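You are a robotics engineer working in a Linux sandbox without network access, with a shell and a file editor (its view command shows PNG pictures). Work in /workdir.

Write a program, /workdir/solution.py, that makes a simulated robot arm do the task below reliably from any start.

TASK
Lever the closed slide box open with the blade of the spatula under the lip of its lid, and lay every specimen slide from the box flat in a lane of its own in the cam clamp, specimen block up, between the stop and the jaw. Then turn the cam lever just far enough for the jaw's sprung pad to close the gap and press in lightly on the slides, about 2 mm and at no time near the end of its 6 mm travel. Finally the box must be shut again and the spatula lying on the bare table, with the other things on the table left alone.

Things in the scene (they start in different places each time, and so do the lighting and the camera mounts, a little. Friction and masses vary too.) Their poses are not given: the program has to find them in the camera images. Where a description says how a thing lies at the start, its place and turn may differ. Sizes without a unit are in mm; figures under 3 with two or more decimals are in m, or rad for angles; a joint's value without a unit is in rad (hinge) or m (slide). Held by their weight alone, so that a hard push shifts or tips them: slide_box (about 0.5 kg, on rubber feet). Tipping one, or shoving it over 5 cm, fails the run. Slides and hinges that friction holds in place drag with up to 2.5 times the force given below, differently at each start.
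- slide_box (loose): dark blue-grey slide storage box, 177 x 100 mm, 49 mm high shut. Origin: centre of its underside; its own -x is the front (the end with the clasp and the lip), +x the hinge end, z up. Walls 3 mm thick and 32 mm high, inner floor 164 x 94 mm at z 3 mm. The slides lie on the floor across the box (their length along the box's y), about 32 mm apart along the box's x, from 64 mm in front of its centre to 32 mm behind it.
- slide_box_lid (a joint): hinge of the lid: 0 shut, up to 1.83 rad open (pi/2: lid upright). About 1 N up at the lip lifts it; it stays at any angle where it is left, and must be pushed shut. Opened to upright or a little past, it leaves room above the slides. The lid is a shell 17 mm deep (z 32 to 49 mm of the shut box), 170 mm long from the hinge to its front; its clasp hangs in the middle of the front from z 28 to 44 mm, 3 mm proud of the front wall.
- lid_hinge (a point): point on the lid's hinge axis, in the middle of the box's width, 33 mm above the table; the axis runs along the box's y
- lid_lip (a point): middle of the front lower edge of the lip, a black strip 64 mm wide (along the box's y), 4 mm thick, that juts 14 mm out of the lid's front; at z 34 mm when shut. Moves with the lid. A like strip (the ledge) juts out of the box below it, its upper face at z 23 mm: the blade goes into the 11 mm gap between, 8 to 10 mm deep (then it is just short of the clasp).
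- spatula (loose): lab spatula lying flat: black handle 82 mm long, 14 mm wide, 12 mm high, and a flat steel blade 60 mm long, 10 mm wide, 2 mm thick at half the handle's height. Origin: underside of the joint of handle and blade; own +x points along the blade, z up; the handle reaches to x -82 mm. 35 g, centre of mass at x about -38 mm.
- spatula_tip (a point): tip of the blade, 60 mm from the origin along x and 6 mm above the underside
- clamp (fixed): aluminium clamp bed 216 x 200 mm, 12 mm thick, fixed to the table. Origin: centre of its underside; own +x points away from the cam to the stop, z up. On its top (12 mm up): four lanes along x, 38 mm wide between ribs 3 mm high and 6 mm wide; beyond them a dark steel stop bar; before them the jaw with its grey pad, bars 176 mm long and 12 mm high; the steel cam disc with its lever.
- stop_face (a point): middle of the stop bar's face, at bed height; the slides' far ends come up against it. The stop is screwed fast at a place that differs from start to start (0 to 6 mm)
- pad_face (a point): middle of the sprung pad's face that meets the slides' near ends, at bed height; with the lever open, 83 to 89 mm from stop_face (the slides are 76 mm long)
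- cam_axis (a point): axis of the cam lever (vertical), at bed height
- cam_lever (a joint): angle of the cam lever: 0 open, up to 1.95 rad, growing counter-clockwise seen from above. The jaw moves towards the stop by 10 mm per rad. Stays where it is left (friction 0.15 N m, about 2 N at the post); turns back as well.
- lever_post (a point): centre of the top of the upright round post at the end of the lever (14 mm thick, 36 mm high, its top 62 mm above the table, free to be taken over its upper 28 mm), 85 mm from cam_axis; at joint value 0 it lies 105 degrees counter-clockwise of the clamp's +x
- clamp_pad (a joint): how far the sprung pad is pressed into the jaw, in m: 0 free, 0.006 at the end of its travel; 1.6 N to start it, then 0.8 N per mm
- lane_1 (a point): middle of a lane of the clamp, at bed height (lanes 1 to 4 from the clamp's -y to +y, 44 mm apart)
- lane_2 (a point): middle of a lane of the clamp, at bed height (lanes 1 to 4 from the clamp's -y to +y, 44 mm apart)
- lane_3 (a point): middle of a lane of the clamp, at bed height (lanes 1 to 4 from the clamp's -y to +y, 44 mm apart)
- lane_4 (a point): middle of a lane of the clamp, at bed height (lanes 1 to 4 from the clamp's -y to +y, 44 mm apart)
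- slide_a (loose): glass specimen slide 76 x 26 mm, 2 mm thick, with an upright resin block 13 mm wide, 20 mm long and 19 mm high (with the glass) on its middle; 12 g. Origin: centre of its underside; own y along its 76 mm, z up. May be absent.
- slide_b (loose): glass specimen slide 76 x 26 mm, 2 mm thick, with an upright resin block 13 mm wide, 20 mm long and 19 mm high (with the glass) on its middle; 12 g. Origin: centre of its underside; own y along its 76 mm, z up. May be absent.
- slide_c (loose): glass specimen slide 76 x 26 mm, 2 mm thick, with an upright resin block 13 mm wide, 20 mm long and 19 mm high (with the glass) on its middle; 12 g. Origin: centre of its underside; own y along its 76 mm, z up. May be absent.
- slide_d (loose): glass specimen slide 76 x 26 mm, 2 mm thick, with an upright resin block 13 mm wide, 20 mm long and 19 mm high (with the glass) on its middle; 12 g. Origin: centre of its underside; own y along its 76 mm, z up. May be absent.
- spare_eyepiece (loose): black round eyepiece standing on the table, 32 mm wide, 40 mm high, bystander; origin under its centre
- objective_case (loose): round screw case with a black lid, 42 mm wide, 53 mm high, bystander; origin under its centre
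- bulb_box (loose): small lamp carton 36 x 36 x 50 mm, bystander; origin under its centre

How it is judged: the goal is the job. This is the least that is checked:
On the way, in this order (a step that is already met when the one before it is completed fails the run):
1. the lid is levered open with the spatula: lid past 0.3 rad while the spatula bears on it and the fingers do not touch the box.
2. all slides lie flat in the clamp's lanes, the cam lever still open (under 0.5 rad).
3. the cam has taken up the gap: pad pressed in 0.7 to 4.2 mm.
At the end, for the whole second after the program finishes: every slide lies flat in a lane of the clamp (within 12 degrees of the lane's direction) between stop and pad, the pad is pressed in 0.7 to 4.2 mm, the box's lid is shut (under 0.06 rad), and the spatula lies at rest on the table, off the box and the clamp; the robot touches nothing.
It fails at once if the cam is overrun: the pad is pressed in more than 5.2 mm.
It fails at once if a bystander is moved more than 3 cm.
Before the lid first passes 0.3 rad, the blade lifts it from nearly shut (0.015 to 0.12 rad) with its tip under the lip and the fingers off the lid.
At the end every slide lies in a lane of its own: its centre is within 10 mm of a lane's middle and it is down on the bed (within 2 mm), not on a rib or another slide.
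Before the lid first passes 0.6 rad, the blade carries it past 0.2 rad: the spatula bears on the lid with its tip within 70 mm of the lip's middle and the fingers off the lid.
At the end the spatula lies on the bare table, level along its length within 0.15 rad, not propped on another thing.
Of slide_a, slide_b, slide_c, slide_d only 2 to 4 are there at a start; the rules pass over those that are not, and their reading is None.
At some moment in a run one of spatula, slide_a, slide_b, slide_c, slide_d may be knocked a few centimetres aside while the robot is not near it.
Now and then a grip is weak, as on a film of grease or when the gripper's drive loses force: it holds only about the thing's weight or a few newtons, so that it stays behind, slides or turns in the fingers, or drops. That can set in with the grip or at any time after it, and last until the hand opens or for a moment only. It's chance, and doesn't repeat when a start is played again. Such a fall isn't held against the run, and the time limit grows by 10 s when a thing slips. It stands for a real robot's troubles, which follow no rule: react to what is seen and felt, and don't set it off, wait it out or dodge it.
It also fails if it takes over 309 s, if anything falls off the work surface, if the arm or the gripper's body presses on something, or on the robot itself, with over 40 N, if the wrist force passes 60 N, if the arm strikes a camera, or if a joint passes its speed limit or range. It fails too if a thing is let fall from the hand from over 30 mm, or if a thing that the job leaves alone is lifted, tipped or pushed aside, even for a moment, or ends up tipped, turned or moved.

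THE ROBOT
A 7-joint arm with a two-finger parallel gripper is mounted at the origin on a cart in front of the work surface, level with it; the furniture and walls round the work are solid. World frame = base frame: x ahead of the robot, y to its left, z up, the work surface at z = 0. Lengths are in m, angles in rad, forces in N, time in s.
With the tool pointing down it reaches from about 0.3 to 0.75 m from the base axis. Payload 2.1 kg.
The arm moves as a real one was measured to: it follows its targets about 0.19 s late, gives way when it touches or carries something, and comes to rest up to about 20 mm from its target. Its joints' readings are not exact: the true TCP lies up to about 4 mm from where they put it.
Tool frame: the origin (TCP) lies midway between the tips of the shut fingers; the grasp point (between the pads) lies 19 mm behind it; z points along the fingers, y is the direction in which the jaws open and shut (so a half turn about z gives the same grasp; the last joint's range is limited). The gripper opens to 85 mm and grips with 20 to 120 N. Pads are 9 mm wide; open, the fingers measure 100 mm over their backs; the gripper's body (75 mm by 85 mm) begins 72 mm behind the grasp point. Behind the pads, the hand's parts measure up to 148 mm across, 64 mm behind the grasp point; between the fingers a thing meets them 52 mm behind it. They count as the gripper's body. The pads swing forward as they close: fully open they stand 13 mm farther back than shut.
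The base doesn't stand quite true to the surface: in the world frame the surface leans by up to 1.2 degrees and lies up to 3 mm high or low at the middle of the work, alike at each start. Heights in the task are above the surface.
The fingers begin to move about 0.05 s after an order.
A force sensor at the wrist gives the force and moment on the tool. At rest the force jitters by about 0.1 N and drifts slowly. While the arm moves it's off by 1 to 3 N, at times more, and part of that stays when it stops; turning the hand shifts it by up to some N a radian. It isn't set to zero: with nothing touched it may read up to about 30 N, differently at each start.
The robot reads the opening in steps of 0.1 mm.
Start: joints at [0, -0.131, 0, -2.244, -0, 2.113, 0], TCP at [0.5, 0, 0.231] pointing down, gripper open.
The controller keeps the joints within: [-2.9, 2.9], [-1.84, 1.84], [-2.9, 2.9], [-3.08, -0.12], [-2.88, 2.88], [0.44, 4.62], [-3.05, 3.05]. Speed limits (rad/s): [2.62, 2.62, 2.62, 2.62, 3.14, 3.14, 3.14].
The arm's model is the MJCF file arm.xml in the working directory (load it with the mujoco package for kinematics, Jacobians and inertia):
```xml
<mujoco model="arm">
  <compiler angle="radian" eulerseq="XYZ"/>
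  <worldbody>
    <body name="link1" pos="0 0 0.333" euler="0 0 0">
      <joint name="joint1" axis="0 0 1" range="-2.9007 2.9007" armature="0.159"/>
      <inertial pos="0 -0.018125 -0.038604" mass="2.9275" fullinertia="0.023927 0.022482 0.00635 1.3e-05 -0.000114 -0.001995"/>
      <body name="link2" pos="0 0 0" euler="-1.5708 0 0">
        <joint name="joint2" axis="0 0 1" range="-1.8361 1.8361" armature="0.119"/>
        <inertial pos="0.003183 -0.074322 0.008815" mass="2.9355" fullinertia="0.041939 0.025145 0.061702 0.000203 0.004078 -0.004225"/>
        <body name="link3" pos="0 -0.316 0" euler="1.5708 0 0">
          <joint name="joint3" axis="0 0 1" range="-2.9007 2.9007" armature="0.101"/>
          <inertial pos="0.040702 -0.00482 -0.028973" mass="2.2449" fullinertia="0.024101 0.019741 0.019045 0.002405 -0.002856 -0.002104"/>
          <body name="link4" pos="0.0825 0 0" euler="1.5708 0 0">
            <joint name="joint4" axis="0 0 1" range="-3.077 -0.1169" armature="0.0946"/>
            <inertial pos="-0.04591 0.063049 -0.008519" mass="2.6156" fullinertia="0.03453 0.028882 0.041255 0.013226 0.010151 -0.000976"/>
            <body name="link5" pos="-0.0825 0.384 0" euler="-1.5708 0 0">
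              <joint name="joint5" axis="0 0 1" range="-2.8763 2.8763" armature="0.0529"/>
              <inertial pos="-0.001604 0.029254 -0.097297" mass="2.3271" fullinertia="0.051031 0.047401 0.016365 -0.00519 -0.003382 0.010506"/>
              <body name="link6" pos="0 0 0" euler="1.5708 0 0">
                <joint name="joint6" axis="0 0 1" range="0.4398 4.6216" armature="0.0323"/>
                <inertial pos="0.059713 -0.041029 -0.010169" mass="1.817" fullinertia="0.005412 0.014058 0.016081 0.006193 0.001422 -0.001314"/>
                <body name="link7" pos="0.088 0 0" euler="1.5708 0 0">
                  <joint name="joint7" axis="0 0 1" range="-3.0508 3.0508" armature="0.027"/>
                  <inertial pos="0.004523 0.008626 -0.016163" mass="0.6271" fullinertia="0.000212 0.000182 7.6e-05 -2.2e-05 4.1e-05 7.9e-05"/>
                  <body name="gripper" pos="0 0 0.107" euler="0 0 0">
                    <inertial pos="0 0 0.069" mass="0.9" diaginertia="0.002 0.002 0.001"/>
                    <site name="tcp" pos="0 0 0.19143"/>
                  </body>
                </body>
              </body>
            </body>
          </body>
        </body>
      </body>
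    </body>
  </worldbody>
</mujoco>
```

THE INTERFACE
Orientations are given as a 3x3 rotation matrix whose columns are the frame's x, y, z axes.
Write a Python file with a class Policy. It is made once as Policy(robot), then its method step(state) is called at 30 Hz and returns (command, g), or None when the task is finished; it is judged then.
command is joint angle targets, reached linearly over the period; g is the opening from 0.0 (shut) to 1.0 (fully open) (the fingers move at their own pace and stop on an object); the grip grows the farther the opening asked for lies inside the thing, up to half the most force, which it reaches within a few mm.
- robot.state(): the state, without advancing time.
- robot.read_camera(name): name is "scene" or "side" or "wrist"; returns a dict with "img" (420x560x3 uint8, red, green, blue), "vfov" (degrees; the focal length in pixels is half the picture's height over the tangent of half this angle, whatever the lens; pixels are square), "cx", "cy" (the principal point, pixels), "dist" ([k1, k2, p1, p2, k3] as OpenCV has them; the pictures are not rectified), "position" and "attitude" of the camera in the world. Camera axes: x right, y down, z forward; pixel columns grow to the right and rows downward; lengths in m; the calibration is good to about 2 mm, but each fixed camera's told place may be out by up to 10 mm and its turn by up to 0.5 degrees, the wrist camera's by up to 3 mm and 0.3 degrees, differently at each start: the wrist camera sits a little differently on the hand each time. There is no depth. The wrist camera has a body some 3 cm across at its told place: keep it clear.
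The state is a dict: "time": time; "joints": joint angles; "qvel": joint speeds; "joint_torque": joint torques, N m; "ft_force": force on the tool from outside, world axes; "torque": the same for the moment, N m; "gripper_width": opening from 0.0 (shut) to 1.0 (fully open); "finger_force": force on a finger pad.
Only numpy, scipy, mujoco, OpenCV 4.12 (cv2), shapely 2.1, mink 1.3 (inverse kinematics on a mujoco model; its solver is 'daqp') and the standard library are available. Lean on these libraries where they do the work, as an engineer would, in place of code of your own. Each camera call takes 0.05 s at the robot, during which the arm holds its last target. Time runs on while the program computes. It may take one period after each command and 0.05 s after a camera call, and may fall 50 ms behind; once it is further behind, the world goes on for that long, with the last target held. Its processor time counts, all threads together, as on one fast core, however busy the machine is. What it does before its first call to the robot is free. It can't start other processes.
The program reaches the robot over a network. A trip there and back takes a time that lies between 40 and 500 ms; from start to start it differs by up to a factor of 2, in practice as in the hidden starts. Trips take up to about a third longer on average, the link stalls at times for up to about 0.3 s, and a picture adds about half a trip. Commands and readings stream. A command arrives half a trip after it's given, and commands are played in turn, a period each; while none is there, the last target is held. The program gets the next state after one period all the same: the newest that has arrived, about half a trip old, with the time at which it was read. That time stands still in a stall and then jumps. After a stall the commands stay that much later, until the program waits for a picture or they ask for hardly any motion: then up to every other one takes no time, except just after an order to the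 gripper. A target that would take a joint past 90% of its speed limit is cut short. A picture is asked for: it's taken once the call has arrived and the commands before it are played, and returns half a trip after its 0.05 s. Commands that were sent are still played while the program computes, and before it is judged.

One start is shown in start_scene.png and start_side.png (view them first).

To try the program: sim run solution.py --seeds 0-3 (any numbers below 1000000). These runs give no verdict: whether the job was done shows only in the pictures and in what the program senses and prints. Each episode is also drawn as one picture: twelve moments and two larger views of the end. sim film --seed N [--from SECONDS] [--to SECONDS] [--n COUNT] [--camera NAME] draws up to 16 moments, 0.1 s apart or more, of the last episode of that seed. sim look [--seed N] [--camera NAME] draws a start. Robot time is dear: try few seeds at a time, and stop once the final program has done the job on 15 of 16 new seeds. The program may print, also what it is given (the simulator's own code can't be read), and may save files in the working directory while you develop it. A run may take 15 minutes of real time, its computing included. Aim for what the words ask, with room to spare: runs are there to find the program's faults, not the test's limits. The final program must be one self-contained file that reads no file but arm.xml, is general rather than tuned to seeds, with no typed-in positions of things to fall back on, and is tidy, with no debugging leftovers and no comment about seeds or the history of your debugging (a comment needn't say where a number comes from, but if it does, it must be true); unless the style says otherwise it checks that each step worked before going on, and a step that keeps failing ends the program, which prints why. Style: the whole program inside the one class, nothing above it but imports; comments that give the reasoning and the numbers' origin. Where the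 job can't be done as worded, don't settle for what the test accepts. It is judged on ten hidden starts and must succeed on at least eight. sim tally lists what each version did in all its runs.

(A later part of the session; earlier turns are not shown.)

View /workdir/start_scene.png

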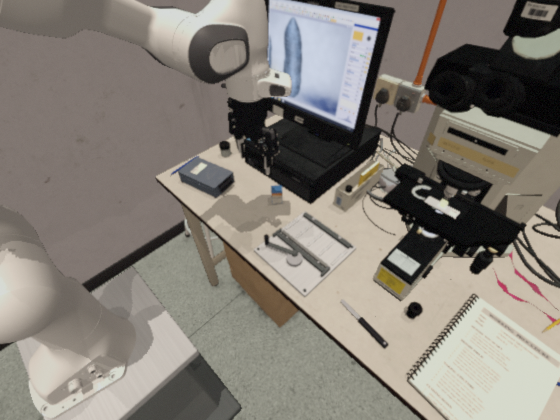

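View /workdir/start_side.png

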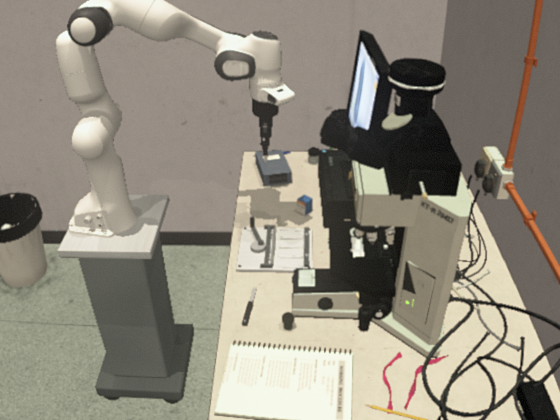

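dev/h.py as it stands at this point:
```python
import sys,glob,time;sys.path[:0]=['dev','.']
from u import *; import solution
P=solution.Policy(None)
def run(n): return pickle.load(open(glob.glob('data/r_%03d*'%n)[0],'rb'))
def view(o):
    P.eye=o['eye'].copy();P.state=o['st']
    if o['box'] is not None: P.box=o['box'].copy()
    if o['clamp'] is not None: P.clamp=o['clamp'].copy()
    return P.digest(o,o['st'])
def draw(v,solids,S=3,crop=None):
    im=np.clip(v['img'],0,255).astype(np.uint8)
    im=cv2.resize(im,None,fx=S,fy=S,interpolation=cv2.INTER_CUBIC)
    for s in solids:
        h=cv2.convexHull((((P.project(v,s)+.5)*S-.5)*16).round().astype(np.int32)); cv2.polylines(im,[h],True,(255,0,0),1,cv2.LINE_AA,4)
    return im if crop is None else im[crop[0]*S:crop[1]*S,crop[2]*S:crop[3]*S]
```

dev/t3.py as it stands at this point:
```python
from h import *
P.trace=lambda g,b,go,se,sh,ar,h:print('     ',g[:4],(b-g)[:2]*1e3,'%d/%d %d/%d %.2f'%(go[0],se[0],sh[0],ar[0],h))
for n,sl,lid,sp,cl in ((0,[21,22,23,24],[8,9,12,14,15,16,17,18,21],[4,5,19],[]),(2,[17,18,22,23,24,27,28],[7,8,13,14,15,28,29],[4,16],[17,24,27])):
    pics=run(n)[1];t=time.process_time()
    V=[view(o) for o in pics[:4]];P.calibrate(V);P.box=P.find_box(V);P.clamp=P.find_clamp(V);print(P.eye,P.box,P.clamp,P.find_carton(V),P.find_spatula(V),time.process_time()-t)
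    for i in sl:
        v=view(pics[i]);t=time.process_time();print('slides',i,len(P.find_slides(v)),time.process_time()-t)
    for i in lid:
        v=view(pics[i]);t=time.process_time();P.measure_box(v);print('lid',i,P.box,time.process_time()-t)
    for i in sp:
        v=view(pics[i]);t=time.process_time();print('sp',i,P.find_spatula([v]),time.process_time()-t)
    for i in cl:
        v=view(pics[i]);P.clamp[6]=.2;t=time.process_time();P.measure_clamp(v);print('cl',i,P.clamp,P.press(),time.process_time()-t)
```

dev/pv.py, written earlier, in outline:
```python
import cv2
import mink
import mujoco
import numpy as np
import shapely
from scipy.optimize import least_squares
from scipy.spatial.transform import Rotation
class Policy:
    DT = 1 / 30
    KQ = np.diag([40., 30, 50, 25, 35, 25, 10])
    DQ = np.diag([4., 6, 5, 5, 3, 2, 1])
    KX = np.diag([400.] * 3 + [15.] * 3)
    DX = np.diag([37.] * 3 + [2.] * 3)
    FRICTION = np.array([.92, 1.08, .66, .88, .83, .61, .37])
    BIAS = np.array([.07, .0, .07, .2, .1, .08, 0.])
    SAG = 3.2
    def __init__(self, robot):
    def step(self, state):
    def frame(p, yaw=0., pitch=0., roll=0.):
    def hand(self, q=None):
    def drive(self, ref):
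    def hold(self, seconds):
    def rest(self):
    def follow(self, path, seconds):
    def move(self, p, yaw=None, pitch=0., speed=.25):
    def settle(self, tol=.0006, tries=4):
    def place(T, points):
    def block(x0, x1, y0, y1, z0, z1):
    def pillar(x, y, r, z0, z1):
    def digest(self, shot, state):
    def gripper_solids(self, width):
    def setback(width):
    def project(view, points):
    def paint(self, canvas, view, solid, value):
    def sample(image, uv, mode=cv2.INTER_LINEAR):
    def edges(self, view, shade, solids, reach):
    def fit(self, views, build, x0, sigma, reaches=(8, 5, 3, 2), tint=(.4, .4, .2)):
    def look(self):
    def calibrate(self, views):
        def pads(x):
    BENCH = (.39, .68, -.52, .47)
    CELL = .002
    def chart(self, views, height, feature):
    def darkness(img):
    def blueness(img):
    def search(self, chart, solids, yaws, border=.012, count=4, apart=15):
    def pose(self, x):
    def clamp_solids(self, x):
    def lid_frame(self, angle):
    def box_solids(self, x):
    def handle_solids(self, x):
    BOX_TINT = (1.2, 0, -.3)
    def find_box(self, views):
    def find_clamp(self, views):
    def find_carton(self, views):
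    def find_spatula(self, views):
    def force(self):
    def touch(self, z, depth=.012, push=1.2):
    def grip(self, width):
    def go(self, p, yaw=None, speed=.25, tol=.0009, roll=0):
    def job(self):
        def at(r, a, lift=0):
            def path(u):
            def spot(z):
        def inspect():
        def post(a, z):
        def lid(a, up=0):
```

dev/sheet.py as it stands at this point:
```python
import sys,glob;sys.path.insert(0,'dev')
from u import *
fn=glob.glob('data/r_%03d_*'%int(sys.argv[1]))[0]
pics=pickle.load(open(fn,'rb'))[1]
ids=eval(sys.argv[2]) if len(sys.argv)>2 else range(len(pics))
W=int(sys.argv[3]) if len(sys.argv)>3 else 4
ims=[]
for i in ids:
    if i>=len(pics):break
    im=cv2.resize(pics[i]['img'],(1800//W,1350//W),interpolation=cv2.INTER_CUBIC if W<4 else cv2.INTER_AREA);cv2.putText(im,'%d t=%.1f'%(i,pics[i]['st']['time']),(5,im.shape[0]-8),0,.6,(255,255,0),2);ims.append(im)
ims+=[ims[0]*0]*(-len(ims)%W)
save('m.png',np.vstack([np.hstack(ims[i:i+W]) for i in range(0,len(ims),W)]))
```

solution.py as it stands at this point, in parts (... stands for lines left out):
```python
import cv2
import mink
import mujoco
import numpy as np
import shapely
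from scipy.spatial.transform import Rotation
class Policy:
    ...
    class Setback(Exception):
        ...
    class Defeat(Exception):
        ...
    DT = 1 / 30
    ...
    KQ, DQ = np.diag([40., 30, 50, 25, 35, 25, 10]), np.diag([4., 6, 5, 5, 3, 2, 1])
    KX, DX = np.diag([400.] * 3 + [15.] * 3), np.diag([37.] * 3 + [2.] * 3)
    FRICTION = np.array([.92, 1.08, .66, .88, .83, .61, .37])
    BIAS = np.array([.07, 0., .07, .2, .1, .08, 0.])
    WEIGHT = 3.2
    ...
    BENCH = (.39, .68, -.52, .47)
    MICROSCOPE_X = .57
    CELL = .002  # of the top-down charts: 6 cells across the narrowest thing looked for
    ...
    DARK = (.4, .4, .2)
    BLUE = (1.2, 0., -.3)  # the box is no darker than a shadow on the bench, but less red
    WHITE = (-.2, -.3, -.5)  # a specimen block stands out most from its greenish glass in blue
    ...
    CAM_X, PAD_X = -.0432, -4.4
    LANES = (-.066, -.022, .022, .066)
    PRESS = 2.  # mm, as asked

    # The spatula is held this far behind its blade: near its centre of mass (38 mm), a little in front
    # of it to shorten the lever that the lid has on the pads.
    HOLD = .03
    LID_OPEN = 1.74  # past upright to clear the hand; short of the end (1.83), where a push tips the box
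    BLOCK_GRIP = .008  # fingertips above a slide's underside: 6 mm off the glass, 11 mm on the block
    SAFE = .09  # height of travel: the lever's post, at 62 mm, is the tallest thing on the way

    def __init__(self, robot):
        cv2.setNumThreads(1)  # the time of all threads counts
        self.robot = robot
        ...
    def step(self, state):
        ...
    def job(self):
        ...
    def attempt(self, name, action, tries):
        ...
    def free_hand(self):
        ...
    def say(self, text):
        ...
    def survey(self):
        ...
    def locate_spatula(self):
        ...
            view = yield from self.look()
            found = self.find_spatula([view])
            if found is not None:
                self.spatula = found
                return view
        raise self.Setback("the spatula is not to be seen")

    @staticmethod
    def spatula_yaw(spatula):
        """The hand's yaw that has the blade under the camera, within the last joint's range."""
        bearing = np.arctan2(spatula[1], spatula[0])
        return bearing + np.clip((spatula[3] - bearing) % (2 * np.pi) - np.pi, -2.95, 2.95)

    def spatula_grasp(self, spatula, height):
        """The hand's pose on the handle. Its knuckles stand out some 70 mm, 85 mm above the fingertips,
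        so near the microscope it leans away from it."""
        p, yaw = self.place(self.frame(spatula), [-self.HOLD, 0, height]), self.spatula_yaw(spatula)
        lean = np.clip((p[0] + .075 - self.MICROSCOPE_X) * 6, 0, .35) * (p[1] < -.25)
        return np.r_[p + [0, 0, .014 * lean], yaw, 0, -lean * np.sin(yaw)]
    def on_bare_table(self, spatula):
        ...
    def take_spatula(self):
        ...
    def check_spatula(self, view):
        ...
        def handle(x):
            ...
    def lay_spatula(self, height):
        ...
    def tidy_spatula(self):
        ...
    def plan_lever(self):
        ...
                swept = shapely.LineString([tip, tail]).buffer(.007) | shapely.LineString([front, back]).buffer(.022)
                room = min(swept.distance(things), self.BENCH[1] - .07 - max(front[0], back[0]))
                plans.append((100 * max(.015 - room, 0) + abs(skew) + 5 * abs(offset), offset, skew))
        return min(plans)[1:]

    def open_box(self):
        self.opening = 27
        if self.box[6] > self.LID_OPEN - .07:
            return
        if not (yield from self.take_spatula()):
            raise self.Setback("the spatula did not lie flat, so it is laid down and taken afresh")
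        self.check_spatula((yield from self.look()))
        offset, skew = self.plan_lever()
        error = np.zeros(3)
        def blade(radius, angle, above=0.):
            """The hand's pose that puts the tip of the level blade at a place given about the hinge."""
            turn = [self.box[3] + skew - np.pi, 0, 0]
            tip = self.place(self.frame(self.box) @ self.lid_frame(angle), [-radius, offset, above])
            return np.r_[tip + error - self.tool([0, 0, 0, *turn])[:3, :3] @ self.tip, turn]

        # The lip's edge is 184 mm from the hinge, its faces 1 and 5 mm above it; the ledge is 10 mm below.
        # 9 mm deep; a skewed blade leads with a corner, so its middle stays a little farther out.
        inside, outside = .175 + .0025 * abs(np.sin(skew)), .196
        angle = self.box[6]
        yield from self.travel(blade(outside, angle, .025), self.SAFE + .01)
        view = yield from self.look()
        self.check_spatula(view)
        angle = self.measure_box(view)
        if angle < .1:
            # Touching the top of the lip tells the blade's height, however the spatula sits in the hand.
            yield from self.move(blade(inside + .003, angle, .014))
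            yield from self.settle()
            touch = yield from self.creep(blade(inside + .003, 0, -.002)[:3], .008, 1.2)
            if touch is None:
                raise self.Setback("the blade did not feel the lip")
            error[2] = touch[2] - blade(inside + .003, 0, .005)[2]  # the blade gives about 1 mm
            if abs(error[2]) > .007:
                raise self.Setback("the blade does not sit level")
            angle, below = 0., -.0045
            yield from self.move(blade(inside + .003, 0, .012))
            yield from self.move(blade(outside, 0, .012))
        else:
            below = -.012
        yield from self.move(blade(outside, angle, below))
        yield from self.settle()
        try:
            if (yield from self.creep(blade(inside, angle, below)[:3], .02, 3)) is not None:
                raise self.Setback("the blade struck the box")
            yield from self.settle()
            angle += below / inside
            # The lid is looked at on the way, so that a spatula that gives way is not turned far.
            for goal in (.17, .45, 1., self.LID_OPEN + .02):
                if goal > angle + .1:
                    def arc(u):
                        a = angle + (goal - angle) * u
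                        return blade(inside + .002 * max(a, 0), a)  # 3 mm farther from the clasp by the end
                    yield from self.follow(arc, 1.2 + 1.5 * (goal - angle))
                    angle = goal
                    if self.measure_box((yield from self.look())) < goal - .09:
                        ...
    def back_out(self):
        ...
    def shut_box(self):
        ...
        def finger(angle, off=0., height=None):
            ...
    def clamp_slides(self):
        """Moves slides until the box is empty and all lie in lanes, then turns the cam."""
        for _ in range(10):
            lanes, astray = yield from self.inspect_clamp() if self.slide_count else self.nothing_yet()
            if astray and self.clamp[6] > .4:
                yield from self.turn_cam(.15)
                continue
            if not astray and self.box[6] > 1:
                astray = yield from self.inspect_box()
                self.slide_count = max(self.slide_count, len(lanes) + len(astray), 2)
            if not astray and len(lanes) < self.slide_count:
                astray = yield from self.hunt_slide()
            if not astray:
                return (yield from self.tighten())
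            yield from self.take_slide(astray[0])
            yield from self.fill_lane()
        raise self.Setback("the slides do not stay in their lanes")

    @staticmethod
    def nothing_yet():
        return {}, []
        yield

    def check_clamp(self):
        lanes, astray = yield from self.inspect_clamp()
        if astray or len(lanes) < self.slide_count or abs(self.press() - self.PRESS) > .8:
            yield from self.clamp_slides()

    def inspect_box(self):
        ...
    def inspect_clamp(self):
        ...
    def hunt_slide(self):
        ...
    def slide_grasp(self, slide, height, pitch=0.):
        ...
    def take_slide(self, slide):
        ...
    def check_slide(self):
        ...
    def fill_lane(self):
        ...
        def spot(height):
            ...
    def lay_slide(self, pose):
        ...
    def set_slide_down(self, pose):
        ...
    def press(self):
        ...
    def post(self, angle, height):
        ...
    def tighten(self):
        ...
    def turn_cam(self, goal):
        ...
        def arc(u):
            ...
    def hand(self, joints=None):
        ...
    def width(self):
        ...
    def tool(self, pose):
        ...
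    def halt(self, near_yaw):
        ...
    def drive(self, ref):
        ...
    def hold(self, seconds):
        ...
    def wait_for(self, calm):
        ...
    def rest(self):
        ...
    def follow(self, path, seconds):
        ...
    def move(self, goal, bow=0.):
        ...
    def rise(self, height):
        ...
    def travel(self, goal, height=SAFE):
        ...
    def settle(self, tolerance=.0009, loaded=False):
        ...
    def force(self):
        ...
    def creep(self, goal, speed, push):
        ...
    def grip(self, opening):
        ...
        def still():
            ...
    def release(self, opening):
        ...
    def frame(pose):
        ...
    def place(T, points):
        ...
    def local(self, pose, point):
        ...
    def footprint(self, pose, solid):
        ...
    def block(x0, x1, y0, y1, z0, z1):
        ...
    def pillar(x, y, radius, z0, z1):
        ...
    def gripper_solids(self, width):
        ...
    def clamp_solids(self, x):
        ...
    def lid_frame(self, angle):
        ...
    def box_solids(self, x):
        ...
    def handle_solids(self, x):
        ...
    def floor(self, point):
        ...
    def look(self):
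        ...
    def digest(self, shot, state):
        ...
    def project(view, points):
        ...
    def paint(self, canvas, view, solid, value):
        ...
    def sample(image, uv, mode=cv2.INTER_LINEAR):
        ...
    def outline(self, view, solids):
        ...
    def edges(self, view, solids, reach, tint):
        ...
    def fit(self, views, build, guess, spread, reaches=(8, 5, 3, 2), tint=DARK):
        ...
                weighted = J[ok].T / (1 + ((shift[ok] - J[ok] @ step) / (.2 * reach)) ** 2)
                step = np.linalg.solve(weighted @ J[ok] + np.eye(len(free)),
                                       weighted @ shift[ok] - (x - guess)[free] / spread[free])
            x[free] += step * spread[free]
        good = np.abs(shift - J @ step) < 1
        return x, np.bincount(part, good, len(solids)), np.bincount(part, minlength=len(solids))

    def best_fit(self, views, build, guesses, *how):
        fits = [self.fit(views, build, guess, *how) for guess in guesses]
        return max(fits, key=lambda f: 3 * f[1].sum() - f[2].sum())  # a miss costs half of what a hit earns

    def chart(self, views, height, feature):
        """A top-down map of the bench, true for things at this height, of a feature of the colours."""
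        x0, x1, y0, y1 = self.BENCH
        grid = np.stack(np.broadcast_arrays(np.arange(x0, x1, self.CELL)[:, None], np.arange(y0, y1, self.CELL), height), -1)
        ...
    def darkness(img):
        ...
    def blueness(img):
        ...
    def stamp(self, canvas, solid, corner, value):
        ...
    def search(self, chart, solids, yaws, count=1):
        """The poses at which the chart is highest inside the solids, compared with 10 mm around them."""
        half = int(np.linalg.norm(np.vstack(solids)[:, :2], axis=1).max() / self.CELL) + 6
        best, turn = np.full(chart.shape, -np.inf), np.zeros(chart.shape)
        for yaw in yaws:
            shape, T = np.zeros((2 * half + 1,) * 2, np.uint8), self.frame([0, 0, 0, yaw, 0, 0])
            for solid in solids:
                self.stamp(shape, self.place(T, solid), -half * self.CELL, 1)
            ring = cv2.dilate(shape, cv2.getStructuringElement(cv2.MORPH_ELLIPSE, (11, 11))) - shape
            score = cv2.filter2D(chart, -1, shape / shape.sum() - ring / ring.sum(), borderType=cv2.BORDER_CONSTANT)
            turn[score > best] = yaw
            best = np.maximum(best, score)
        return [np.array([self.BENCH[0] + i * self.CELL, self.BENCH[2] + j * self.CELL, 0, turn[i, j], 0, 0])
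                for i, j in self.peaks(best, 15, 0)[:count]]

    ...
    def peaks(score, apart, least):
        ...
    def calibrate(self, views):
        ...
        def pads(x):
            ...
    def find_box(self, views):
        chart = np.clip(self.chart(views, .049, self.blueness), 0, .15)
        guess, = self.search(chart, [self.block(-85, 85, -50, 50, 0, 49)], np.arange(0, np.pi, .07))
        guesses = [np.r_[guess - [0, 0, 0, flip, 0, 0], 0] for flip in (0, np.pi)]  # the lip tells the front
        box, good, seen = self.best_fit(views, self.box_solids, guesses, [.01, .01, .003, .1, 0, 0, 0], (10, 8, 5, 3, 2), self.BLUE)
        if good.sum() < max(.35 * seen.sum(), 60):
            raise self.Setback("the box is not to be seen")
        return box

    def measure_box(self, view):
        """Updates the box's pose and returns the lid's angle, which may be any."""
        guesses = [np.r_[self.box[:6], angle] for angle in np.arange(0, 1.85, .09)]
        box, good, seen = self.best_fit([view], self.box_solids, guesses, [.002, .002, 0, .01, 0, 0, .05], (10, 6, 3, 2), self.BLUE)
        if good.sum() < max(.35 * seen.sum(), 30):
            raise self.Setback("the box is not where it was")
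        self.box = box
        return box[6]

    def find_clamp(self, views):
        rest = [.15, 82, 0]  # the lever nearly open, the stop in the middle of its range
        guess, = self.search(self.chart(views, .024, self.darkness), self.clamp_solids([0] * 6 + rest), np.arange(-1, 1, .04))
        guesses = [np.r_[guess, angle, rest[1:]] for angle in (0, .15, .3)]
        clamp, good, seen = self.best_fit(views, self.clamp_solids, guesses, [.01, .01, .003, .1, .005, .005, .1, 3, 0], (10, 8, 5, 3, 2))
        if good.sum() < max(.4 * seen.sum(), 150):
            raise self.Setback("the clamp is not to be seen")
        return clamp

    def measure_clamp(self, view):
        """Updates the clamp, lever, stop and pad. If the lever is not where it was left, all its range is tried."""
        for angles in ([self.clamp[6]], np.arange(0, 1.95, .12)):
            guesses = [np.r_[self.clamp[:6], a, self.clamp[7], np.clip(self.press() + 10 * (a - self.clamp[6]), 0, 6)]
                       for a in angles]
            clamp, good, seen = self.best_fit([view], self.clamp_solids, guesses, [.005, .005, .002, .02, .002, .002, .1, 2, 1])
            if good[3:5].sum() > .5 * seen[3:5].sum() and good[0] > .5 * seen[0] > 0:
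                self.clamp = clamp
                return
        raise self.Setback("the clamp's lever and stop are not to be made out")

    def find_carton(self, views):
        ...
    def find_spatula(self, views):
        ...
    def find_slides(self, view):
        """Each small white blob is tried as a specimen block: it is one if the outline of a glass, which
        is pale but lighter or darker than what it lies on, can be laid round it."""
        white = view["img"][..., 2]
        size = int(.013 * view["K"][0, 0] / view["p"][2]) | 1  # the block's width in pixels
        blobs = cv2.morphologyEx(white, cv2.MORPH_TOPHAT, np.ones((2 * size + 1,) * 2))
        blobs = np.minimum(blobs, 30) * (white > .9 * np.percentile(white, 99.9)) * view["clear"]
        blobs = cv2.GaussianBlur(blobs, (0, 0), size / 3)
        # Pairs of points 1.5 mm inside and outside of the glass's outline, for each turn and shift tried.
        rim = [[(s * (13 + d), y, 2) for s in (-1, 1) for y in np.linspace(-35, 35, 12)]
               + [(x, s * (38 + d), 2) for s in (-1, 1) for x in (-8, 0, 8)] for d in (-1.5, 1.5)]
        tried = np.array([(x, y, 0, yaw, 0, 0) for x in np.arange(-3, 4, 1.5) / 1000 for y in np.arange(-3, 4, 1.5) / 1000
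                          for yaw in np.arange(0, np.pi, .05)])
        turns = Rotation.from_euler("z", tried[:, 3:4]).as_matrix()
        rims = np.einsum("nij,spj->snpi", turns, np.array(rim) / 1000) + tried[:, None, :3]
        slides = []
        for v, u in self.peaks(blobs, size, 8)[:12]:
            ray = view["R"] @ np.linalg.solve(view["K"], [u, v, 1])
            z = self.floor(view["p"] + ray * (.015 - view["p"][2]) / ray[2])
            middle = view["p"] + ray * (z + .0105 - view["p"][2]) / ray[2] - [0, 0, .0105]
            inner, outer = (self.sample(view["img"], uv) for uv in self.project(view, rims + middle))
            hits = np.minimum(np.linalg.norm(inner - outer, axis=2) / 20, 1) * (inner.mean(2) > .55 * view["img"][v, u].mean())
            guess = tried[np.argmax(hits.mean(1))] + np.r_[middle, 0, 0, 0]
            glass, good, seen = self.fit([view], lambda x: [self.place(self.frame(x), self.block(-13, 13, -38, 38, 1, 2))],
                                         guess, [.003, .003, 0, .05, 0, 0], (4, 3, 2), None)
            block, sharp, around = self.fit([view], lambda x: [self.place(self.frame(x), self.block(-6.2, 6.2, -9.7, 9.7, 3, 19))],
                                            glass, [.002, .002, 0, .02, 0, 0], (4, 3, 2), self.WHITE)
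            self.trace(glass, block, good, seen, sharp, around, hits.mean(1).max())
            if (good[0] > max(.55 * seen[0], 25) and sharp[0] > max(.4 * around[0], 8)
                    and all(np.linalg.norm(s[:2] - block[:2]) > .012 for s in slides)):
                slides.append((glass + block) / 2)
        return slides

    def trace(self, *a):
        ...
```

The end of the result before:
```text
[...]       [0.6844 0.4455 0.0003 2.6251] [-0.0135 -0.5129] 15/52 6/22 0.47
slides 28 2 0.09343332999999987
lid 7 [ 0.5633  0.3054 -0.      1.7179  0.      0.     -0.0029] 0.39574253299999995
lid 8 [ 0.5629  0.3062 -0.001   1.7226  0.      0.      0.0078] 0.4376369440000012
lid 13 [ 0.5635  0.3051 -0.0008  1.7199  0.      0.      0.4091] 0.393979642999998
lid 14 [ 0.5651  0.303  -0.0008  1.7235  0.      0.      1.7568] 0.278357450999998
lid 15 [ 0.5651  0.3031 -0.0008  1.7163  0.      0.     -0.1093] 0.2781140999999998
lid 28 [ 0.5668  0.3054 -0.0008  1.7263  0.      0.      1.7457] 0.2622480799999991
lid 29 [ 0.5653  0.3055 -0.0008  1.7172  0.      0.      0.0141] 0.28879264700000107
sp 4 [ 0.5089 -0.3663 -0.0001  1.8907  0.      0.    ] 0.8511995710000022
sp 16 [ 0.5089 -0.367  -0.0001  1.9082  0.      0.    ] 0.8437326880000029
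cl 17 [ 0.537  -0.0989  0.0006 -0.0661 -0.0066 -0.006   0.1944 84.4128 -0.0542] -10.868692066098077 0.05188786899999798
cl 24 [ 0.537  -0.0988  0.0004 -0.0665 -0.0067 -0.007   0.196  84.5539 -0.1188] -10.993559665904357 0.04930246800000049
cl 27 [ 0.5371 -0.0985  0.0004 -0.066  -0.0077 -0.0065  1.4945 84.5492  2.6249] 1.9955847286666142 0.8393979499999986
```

```bash
cd /workdir; cat > dev/t4.py <<'E'
from h import *
pics=run(int(sys.argv[1]))[1]
for i in eval(sys.argv[2]):
    v=view(pics[i]);P.measure_clamp(v);c=P.clamp;print(i,c,'cam x',P.local(c,v['p'])*1e3,'model pad %.2f jawfront %.2f'%(P.PAD_X+10*c[6],P.PAD_X+10*c[6]-14))
    xs=np.arange(-35,102,.1)
    g=np.stack(np.broadcast_arrays(xs[None,:],np.r_[np.arange(-80,-12.),np.arange(25,80.)][:,None],24.),-1)/1000
    pr=np.median(P.sample(v['img'],P.project(v,P.place(P.frame(c),g)),cv2.INTER_CUBIC).mean(2),0)
    d=np.convolve(pr,[1,1,1,0,-1,-1,-1],'same')
    print(' '.join('%.1f(%d>%d)'%(xs[k],pr[k-10],pr[k+10]) for k in range(12,len(xs)-12) if abs(d[k])>14 and abs(d[k])==np.abs(d[k-6:k+7]).max()))
E
python dev/t4.py 2 17,24,25,27
```

```text
17 [ 0.537  -0.0989  0.0006 -0.0661 -0.0066 -0.006   0.1944 84.4059 -0.0557] cam x [ 10.4642 -20.8872 258.2456] model pad -2.46 jawfront -16.46
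-28.4(227>112) -16.7(116>90) -15.2(79>229) -10.9(225>133) -9.6(155>158) -2.8(162>157) -1.7(131>228) 79.0(228>142) 80.9(142>57) 84.5(55>111) 97.8(105>231)
24 [ 0.537  -0.0988  0.0004 -0.0665 -0.0067 -0.007   0.196  84.5555 -0.1189] cam x [  2.2199 -19.7426 253.0635] model pad -2.44 jawfront -16.44
-28.6(223>107) -27.1(119>115) -16.8(115>108) -15.6(88>224) -11.0(217>124) -9.7(131>155) -2.1(146>224) 78.9(225>132) 80.6(138>48) 84.5(52>105) 98.0(99>230)
25 [ 0.5369 -0.0988  0.0003 -0.0663 -0.0053 -0.0072  0.1964 84.5147 -0.0123] cam x [ 41.2834 -17.7827 253.9538] model pad -2.44 jawfront -16.44
-28.1(234>115) -16.5(121>77) -13.8(74>235) -10.2(234>154) -8.7(163>161) -2.4(166>88) -0.5(89>235) 80.6(236>154) 82.3(156>66) 84.6(67>124) 98.1(115>239)
27 [ 0.5371 -0.0985  0.0004 -0.066  -0.0078 -0.0065  1.4944 84.5515  2.6085] cam x [  1.6696 -17.08   253.5558] model pad 10.54 jawfront -3.46
-16.2(218>110) -14.3(113>114) -3.2(105>206) -2.0(167>144) 0.6(132>155) 8.0(149>222) 78.6(225>138) 80.5(139>47) 84.5(52>104) 97.9(99>228)
```

```bash
cd /workdir; python - <<'E'
s=open('solution.py').read()
def rep(a,b):
    global s
    assert s.count(a)==1,(s.count(a),a); s=s.replace(a,b)
i=s.index("        slides = []\n        for v, u in self.peaks")
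s=s[:i]+'''        guesses = []
        for v, u in self.peaks(blobs, size, 8)[:16]:
            ray = view["R"] @ np.linalg.solve(view["K"], [u, v, 1])
            z = self.floor(view["p"] + ray * (.015 - view["p"][2]) / ray[2])
            middle = view["p"] + ray * (z + .0105 - view["p"][2]) / ray[2] - [0, 0, .0105]
            uv = self.project(view, rims + middle)
            inner, outer = self.sample(view["img"], uv[0]), self.sample(view["img"], uv[1])
            seen = self.sample(view["clear"], uv[1], cv2.INTER_NEAREST)
            hits = np.minimum(np.linalg.norm(inner - outer, axis=2) / 20, 1) * (inner.mean(2) > .55 * view["img"][v, u].mean())
            score = (hits * seen).sum(1) / np.maximum(seen.sum(1), 22)
            guesses.append((score.max(), tried[score.argmax()] + np.r_[middle, 0, 0, 0]))
        slides = []
        for score, guess in sorted(guesses, key=lambda g: -g[0]):
            # Slides score over 0.9; a slide's white label scores up to 0.8, but lies on a better guess.
            if score < .75 or any((np.abs(self.local(s, guess)[:2]) < [.012, .038]).all() for s in slides):
                continue
            glass, good, seen = self.fit([view], lambda x: [self.place(self.frame(x), self.block(-13, 13, -38, 38, 1, 2))],
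                                         guess, [.003, .003, 0, .05, 0, 0], (4, 3, 2), None)
            block, sharp, around = self.fit([view], lambda x: [self.place(self.frame(x), self.block(-6.2, 6.2, -9.7, 9.7, 3, 19))],
                                            glass, [.002, .002, 0, .02, 0, 0], (4, 3, 2), self.WHITE)
            self.trace(glass, block, good, seen, sharp, around, score)
            if good[0] > .5 * seen[0] and sharp[0] > .3 * around[0]:
                slides.append((glass + block) / 2)
        return slides

    def trace(self, *a):
        pass
'''
rep('''        box, good, seen = self.best_fit([view], self.box_solids, guesses, [.002, .002, 0, .01, 0, 0, .05], (10, 6, 3, 2), self.BLUE)
''','''        fits = [self.fit([view], self.box_solids, g, [.002, .002, 0, .01, 0, 0, .05], (10, 6, 3, 2), self.BLUE) for g in guesses]
        box, good, seen = self.best(f for f in fits if f[0][6] > -.04)  # a lid sunk in the box mimics an open one
''')
rep('''    def best_fit(self, views, build, guesses, *how):
        fits = [self.fit(views, build, guess, *how) for guess in guesses]
''','''    @staticmethod
    def best(fits):
''')
rep("self.best_fit(views, self.box_solids, guesses, [.01, .01, .003, .1, 0, 0, 0], (10, 8, 5, 3, 2), self.BLUE)","self.best(self.fit(views, self.box_solids, g, [.01, .01, .003, .1, 0, 0, 0], (10, 8, 5, 3, 2), self.BLUE)\n                                    for g in guesses)")
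rep("self.best_fit(views, self.clamp_solids, guesses, [.01, .01, .003, .1, .005, .005, .1, 3, 0], (10, 8, 5, 3, 2))","self.best(self.fit(views, self.clamp_solids, g, [.01, .01, .003, .1, .005, .005, .1, 3, 0], (10, 8, 5, 3, 2))\n                                      for g in guesses)")
rep("self.best_fit([view], self.clamp_solids, guesses, [.005, .005, .002, .02, .002, .002, .1, 2, 1])","self.best(self.fit([view], self.clamp_solids, g, [.005, .005, .002, .02, .002, .002, .1, 2, 1])\n                                          for g in guesses)")
rep("for goal in (.17, .45, 1., self.LID_OPEN + .02):","for goal in (.21, .45, 1., self.LID_OPEN):")
rep("< goal - .09:","< goal - .13:")
rep("self.LID_OPEN - .07","self.LID_OPEN - .13")
rep("LID_OPEN = 1.74","LID_OPEN = 1.76")
rep('''        best, turn = np.full(chart.shape, -np.inf), np.zeros(chart.shape)
''','''        first, _, count_y, _ = cv2.boundingRect((chart > 0).astype(np.uint8))
        chart = chart[:, first:first + max(count_y, 1)]  # only the part that was in view, for speed
        best, turn = np.full(chart.shape, -np.inf), np.zeros(chart.shape)
''')
rep("self.BENCH[2] + j * self.CELL","self.BENCH[2] + (first + j) * self.CELL")
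rep("score = cv2.filter2D(chart, -1, shape / shape.sum() - ring / ring.sum(), borderType","score = cv2.filter2D(chart, -1, np.float32(shape / shape.sum() - ring / ring.sum()), borderType")
rep('''            lanes, astray = yield from self.inspect_clamp() if self.slide_count else self.nothing_yet()
''','''            lanes, astray = (yield from self.inspect_clamp()) if self.slide_count else ({}, [])
''')
rep('''    @staticmethod
    def nothing_yet():
        return {}, []
        yield

''','')
open('solution.py','w').write(s)
E
OMP_NUM_THREADS=1 OPENBLAS_NUM_THREADS=1 python dev/t3.py | grep -v '^lid [0-9] '
cat > dev/tail.py <<'E'


import glob as _g, pickle as _p, os as _o
np.set_printoptions(precision=4, suppress=True, linewidth=200)
class Policy(Policy):
    def __init__(s, robot):
        super().__init__(robot); s.pics = []; s.log = []; s.notes = []
    def digest(s, shot, state):
        cp = lambda k: None if getattr(s, k, None) is None else getattr(s, k).copy()
        s.pics.append(dict(shot, st=state, name='wrist', eye=s.eye.copy(), box=cp('box'), clamp=cp('clamp'), tip=cp('tip'), held=s.held))
        return super().digest(shot, state)
    def dbg(s, *a): print('   %.1f #%d' % (s.state['time'], len(s.pics) - 1), *a)
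    def creep(s, goal, speed, push):
        r = yield from super().creep(goal, speed, push)
        s.notes.append((s.state['time'], 'creep', goal, r))
        if r is not None: s.dbg('touch', push, '%.1f' % ((r - goal)[2] * 1e3), ((r - goal)[:2] * 1e3).round(1))
        if PROBE and push == 3 and r is None:
            z = s.ref.copy()
            a = yield from super().creep(z[:3] - [0, 0, .008], .005, .6)
            yield from s.move(z)
            b = yield from super().creep(z[:3] + [0, 0, .012], .005, .5)
            yield from s.move(z)
            s.dbg('GAP', None if a is None else (a[2] - z[2]) * 1e3, None if b is None else (b[2] - z[2]) * 1e3)
        return r
    def measure_box(s, v):
        a = super().measure_box(v); s.lids = getattr(s, 'lids', []) + [round(float(a), 3)]; return a
    def measure_clamp(s, v):
        super().measure_clamp(v)
        if s.press() > -1: s.dbg('lever %.3f stop %.2f direct %.2f geom %.2f' % (*s.clamp[6:], s.press()))
    def inspect_clamp(s):
        lanes, astray = yield from super().inspect_clamp()
        mid = (s.PAD_X + 10 * s.clamp[6] + s.clamp[7]) / 2
        if astray or s.press() > -1 or (len(lanes) == s.slide_count): s.dbg('lanes', {k: (round(float(s.local(s.clamp, l)[0] * 1e3 - mid), 1), round(float(s.local(s.clamp, l)[1] - s.LANES[k]) * 1e3, 1)) for k, l in lanes.items()}, 'astray', [np.r_[s.local(s.clamp, a)[:2], a[3] - s.clamp[3]] for a in astray])
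        return lanes, astray
    def grip(s, o):
        yield from super().grip(o)
        if o == 0 and s.state['finger_force'] < 40: s.dbg('WEAK', s.held, s.width(), s.state['finger_force'])
    def dump(s):
        print('lids', getattr(s, 'lids', None), 'count', s.slide_count, 'lag %.2f' % np.median(s.lags), 'box', s.box[[0, 1, 3]], 'spat', s.spatula_start[[0, 1, 3]], s.spatula[[0, 1, 3]])
        for k in range(1000):
            if not _g.glob('data/r_%03d_*' % k):
                try: f = open('data/r_%03d_.pkl' % k, 'xb'); break
                except FileExistsError: pass
        _p.dump((s.log, s.pics, s.notes), f); f.close(); print('saved', k)
    def step(s, state):
        try: o = super().step(state)
        except Exception:
            import traceback; print(traceback.format_exc()); o = None
        if o is None: s.dump()
        else: s.log.append((state, o[0].copy(), o[1], s.ref.copy()))
        return o
E
cat > dev/go.sh <<'E'
cd /workdir; (cat solution.py dev/tail.py; echo "PROBE=${2:-0}") > dev/run.py; sim run dev/run.py --seeds $1
E
sed -i 's/^import sys,glob;sys.path.insert(0,.dev.)$/import sys,glob;sys.path[:0]=["dev","."]/; s/import pv/import solution as pv/; s/P.SAG/P.WEIGHT/; /^for t,k,o in notes/d' dev/lg.py
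sh dev/go.sh 2-3 1
```

```text
[-0.0019  0.0011  0.0003] [ 0.4954  0.295  -0.      1.3597  0.      0.      0.    ] [ 0.5317 -0.0807 -0.0009  0.1412 -0.     -0.0013  0.1337 80.7755  0.    ] [0.618 0.094] [ 0.4253 -0.3356 -0.0009  1.7945  0.      0.    ] 3.6223580380000002
      [0.5043 0.33   0.0017 1.32  ] [-0.3685 -0.744 ] 57/58 17/22 1.00
      [0.4803 0.236  0.0017 1.3564] [-0.7526  0.3081] 63/65 20/20 1.00
      [0.4864 0.2664 0.0017 1.3317] [-0.6507 -0.5325] 60/62 20/20 0.97
slides 21 3 0.08561389900000016
      [0.5032 0.3317 0.0017 1.3211] [-0.6979 -0.1872] 77/79 25/30 1.00
      [0.4793 0.2374 0.0017 1.3589] [-0.9888  0.3793] 83/89 30/30 1.00
      [0.4852 0.268  0.0017 1.3342] [-1.1946 -0.3997] 82/85 19/30 1.00
slides 22 3 0.0765041679999996
      [0.4784 0.2379 0.0017 1.3619] [0.4647 0.1183] 101/105 31/37 1.00
      [0.4844 0.2685 0.0017 1.335 ] [ 0.5075 -0.7003] 99/101 18/35 1.00
      [0.5024 0.3322 0.0017 1.3216] [ 0.3923 -0.9699] 66/67 15/19 1.00
slides 23 3 0.07868521999999967
      [0.4847 0.2687 0.0017 1.3475] [-0.8495  0.9737] 83/95 22/36 1.00
      [0.4787 0.2383 0.0017 1.3606] [-1.1454 -0.2686] 89/97 21/34 1.00
slides 24 2 0.07104582200000031
lid 12 [ 0.4935  0.2987 -0.0013  1.3678  0.      0.     -0.0001] 0.49012928800000033
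lid 14 [ 0.4938  0.298  -0.0013  1.3647  0.      0.      0.1525] 0.4261758740000001
lid 15 [ 0.4934  0.2971 -0.0013  1.3722  0.      0.      0.5602] 0.3607615629999996
lid 16 [ 0.4949  0.2963 -0.0013  1.3656  0.      0.      1.1841] 0.290284239
lid 17 [ 0.4958  0.298  -0.0013  1.3658  0.      0.      1.7249] 0.2686766880000002
lid 18 [ 0.4957  0.2985 -0.0013  1.369   0.      0.      1.7216] 0.28103541499999984
lid 21 [ 0.4976  0.2963 -0.0013  1.3637  0.      0.      1.5353] 0.30967294700000014
sp 4 [ 0.427  -0.3336 -0.001   1.7986  0.      0.    ] 0.4424031630000007
sp 5 None 0.4054172919999992
sp 19 [ 0.4263 -0.3365 -0.001   1.8124  0.      0.    ] 0.45450499300000047
[-0.0014 -0.0018  0.0002] [ 0.5647  0.3028 -0.      1.7154  0.      0.      0.    ] [ 0.5354 -0.1023 -0.0003 -0.0694 -0.0028 -0.0027  0.194  83.7986  0.    ] [0.592 0.118] [ 0.5077 -0.368  -0.0003  1.8887  0.      0.    ] 3.458356725
slides 17 0 0.1638398349999992
      [0.5618 0.3373 0.0022 1.7043] [-0.5068 -0.2619] 82/82 23/30 1.00
      [0.5639 0.2955 0.0022 2.1515] [-0.0734 -0.8159] 83/86 17/30 1.00
slides 18 2 0.07702466099999938
      [ 0.5778 -0.168   0.0118  1.5137] [-0.6203  0.4011] 77/87 23/31 0.99
slides 22 1 0.04238362400000106
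      [0.5639 0.2955 0.0022 2.1532] [-0.0529 -0.7578] 83/85 16/30 1.00
slides 23 1 0.06398087900000071
      [ 0.579  -0.1677  0.0118  1.4968] [-0.9068 -0.0164] 76/104 19/41 0.97
slides 24 1 0.09947836700000146
      [ 0.579  -0.1677  0.0124  1.5028] [-0.8548 -0.0227] 87/104 19/41 0.99
slides 27 1 0.07944510700000151
      [0.5663 0.2924 0.0022 2.1412] [-0.5549  1.0697] 59/60 16/22 1.00
slides 28 1 0.09449870899999979
lid 13 [ 0.5635  0.3051 -0.0008  1.7199  0.      0.      0.4091] 0.4035650979999996
lid 14 [ 0.5651  0.303  -0.0008  1.7235  0.      0.      1.7568] 0.27766980899999893
lid 15 [ 0.5648  0.3032 -0.0008  1.7245  0.      0.      1.7612] 0.2852902919999991
lid 28 [ 0.5668  0.3054 -0.0008  1.7263  0.      0.      1.7457] 0.2728656409999992
lid 29 [ 0.5653  0.3055 -0.0008  1.7172  0.      0.      0.0141] 0.30535627699999957
sp 4 [ 0.5089 -0.3663 -0.0001  1.8907  0.      0.    ] 0.3972333030000019
sp 16 [ 0.5089 -0.367  -0.0001  1.9082  0.      0.    ] 0.44307701099999974
cl 17 [ 0.537  -0.0989  0.0006 -0.0661 -0.0066 -0.006   0.1944 84.4128 -0.0542] -10.868692066098077 0.046112368999999376
cl 24 [ 0.537  -0.0988  0.0004 -0.0665 -0.0067 -0.007   0.196  84.5539 -0.1188] -10.993559665904357 0.04501863100000136
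cl 27 [ 0.5371 -0.0985  0.0004 -0.066  -0.0077 -0.0065  1.4945 84.5492  2.6249] 1.9955847286666142 0.8318273739999995
seed 2: ran (310.77 s, 10.74 s of it while the program computed)
  peaks (forces smoothed over 0.04 s; joint_speed as a share of its limit): {'wrist_N': 7.41, 'joint_speed': 0.66}
  printed:
       19.9 #4 touch 1.5 14.8 [-1.5  1.1]
       31.6 #6 touch 1.2 7.8 [0.7 0.6]
       44.4 #6 GAP -4.000817299112266 7.162373251598616
      56.2 s  lid open at 1.70 rad
       63.6 #10 touch 1.5 10.6 [-1.3  1.1]
       85.9 #14 touch 1.5 11.3 [-1.1  1. ]
      87.8 s  slide laid in lane 1
       107.8 #18 touch 1.5 11.5 [-1.1  0.3]
     109.7 s  slide laid in lane 2
       130.4 #22 touch 1.5 8.6 [-1.1  0.4]
     132.3 s  slide laid in lane 3
       145.2 #25 lanes {0: (-1.4, 2.5), 1: (-1.3, 1.0), 2: (-1.5, -0.2)} astray [array([ 0.0716,  0.0038, -0.0013])]
       152.2 #26 touch 1.5 10.9 [-1.6  0.1]
     154.1 s  slide laid in lane 4
       155.4 #27 lanes {0: (-1.4, 2.4), 1: (-1.3, 1.0), 2: (-3.5, 1.0)} astray [array([0.0389, 0.0843, 1.5741]), array([ 0.0718,  0.0364, -0.0093])]
       171.2 #30 touch 1.5 8.6 [-0.5  0.2]
     173.2 s  slide laid in lane 4
       174.5 #31 lanes {0: (-1.4, 2.6), 1: (-1.3, 1.1), 2: (-1.6, 2.1)} astray [array([0.0479, 0.0462, 1.3739]), array([0.0334, 0.0841, 1.6445])]
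       181.1 #32 touch 2.5 11.9 [-1.2  0. ]
       182.9 #32 WEAK slide 0.0 0.0
     183.7 s  clamping the slides: the fingers, 0.0 mm apart, do not hold a slide by its ends
       186.6 #33 lanes {0: (-1.4, 2.6), 1: (-1.4, 1.1), 2: (-3.6, 1.1)} astray [array([ 0.0716,  0.0368, -0.0031]), array([0.0199, 0.0841, 1.5968])]
     189.0 s  clamping the slides: the slide is not where it was seen
       191.4 #35 lanes {0: (-1.5, 2.5), 1: (-1.4, 1.1), 2: (-2.2, 1.2)} astray [array([0.0398, 0.0694, 2.0939]), array([0.0403, 0.0848, 1.6232]), array([ 0.0716,  0.0336, -0.0034])]
       200.8 #37 lanes {0: (-1.5, 2.6), 1: (-1.3, 1.1), 2: (-1.4, 1.3)} astray [array([0.0715, 0.0029, 0.0061])]
       206.6 #38 touch 1.5 12.8 [-0.7  0.1]
     208.5 s  slide laid in lane 4
       209.8 #39 lanes {0: (-1.4, 2.7), 1: (-1.4, 1.1), 2: (-3.5, 1.1)} astray [array([0.034 , 0.0476, 1.4438]), array([0.0339, 0.0845, 1.6584])]
     211.4 s  clamping the slides: the slide is not where it was seen
       230.8 #47 lanes {0: (-1.5, 2.6), 1: (-1.2, 1.1), 2: (-1.3, 1.3)} astray [array([0.0715, 0.0049, 0.0011])]
       236.7 #48 touch 1.5 13.0 [-0.9  0. ]
     238.5 s  slide laid in lane 4
       239.8 #49 lanes {0: (-1.3, 2.7), 1: (-1.3, 1.1), 2: (-3.5, 1.1)} astray [array([0.0461, 0.0465, 1.5132]), array([0.0336, 0.0842, 1.5645])]
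     241.4 s  clamping the slides: the slide is not where it was seen
       243.0 #51 lanes {0: (-1.5, 2.5), 1: (-3.3, 1.1), 2: (-3.5, 1.9)} astray [array([0.0379, 0.0714, 1.4851])]
       257.6 #54 touch 1.5 13.1 [-0.8  0.1]
     259.6 s  slide laid in lane 4
       260.8 #55 lanes {0: (-1.4, 2.5), 1: (-1.4, 1.1), 2: (-3.5, 2.1)} astray [array([0.0346, 0.0843, 1.5698]), array([0.0238, 0.0458, 1.773 ])]
       276.0 #58 touch 1.5 13.0 [-1.1  0. ]
     277.9 s  slide laid in lane 4
       279.1 #59 lanes {0: (-1.4, 2.6), 1: (-1.4, 1.1), 2: (-3.5, 2.3)} astray [array([0.0335, 0.0842, 1.5461]), array([0.0469, 0.0455, 1.373 ]), array([0.0711, 0.0647, 0.0326])]
       288.4 #61 lanes {0: (-1.5, 2.5), 1: (-1.3, 1.1), 2: (-1.4, 1.3)} astray [array([ 0.0716, -0.0086,  0.0008])]
       294.8 #62 touch 1.5 13.1 [-1.   0.1]
     296.7 s  slide laid in lane 4
       298.0 #63 lanes {0: (-1.4, 2.7), 1: (-1.4, 1.1), 2: (-3.5, 1.2)} astray [array([0.0468, 0.0461, 1.4252]), array([0.0334, 0.0842, 1.5632])]
     299.7 s  clamping the slides: the slide is not where it was seen
       301.4 #65 lanes {0: (-1.5, 2.5), 1: (-1.3, 1.0), 2: (-3.6, 2.1)} astray [array([ 0.0716,  0.0367, -0.0047]), array([0.0513, 0.0472, 0.61  ]), array([0.0395, 0.0843, 1.5708])]
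     303.9 s  clamping the slides: the slide is not where it was seen
       306.6 #67 lanes {0: (-1.5, 2.5), 1: (-1.4, 1.0), 2: (-2.1, 2.1)} astray [array([ 0.0718,  0.0362, -0.0183]), array([0.0346, 0.0842, 1.5687])]
     309.1 s  clamping the slides: the slide is not where it was seen
     309.1 s  giving up: clamping the slides failed 7 times, last because the slide is not where it was seen
    lids [-0.002, 0.174, 0.43, 0.994, 1.699] count 4 lag 0.29 box [0.5017 0.3069 1.5178] spat [ 0.5084 -0.3101  1.7935] [ 0.5061 -0.3081  1.8129]
    saved 4
seed 3: ran (81.62 s, 3.89 s of it while the program computed)
  peaks (forces smoothed over 0.04 s; joint_speed as a share of its limit): {'wrist_N': 6.12, 'joint_speed': 0.66}
  printed:
       19.9 #4 touch 1.5 14.8 [-0.9  1. ]
       31.0 #6 touch 1.2 10.4 [0.3 0.4]
       43.6 #6 GAP -4.88352212730437 4.692403236259072
      55.2 s  lid open at 1.74 rad
      62.2 s  laying the spatula down: the hand ran into something
      69.7 s  laying the spatula down: the hand ran into something
      69.8 s  laying the spatula down: the hand ran into something
       78.5 #10 touch 1.5 10.8 [-0.9  1.2]
      80.2 s  giving up: laying the spatula down failed 3 times, last because the hand ran into something
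    lids [-0.002, 0.186, 0.434, 0.996, 1.74] count 0 lag 0.29 box [0.5118 0.2253 1.6259] spat [ 0.455  -0.3932  1.625 ] [ 0.4563 -0.3907  1.6257]
    saved 3
seed 2 drawn, picture: /workdir/pics/film_8_2.png
seed 3 drawn, picture: /workdir/pics/film_8_3.png
2 run
```

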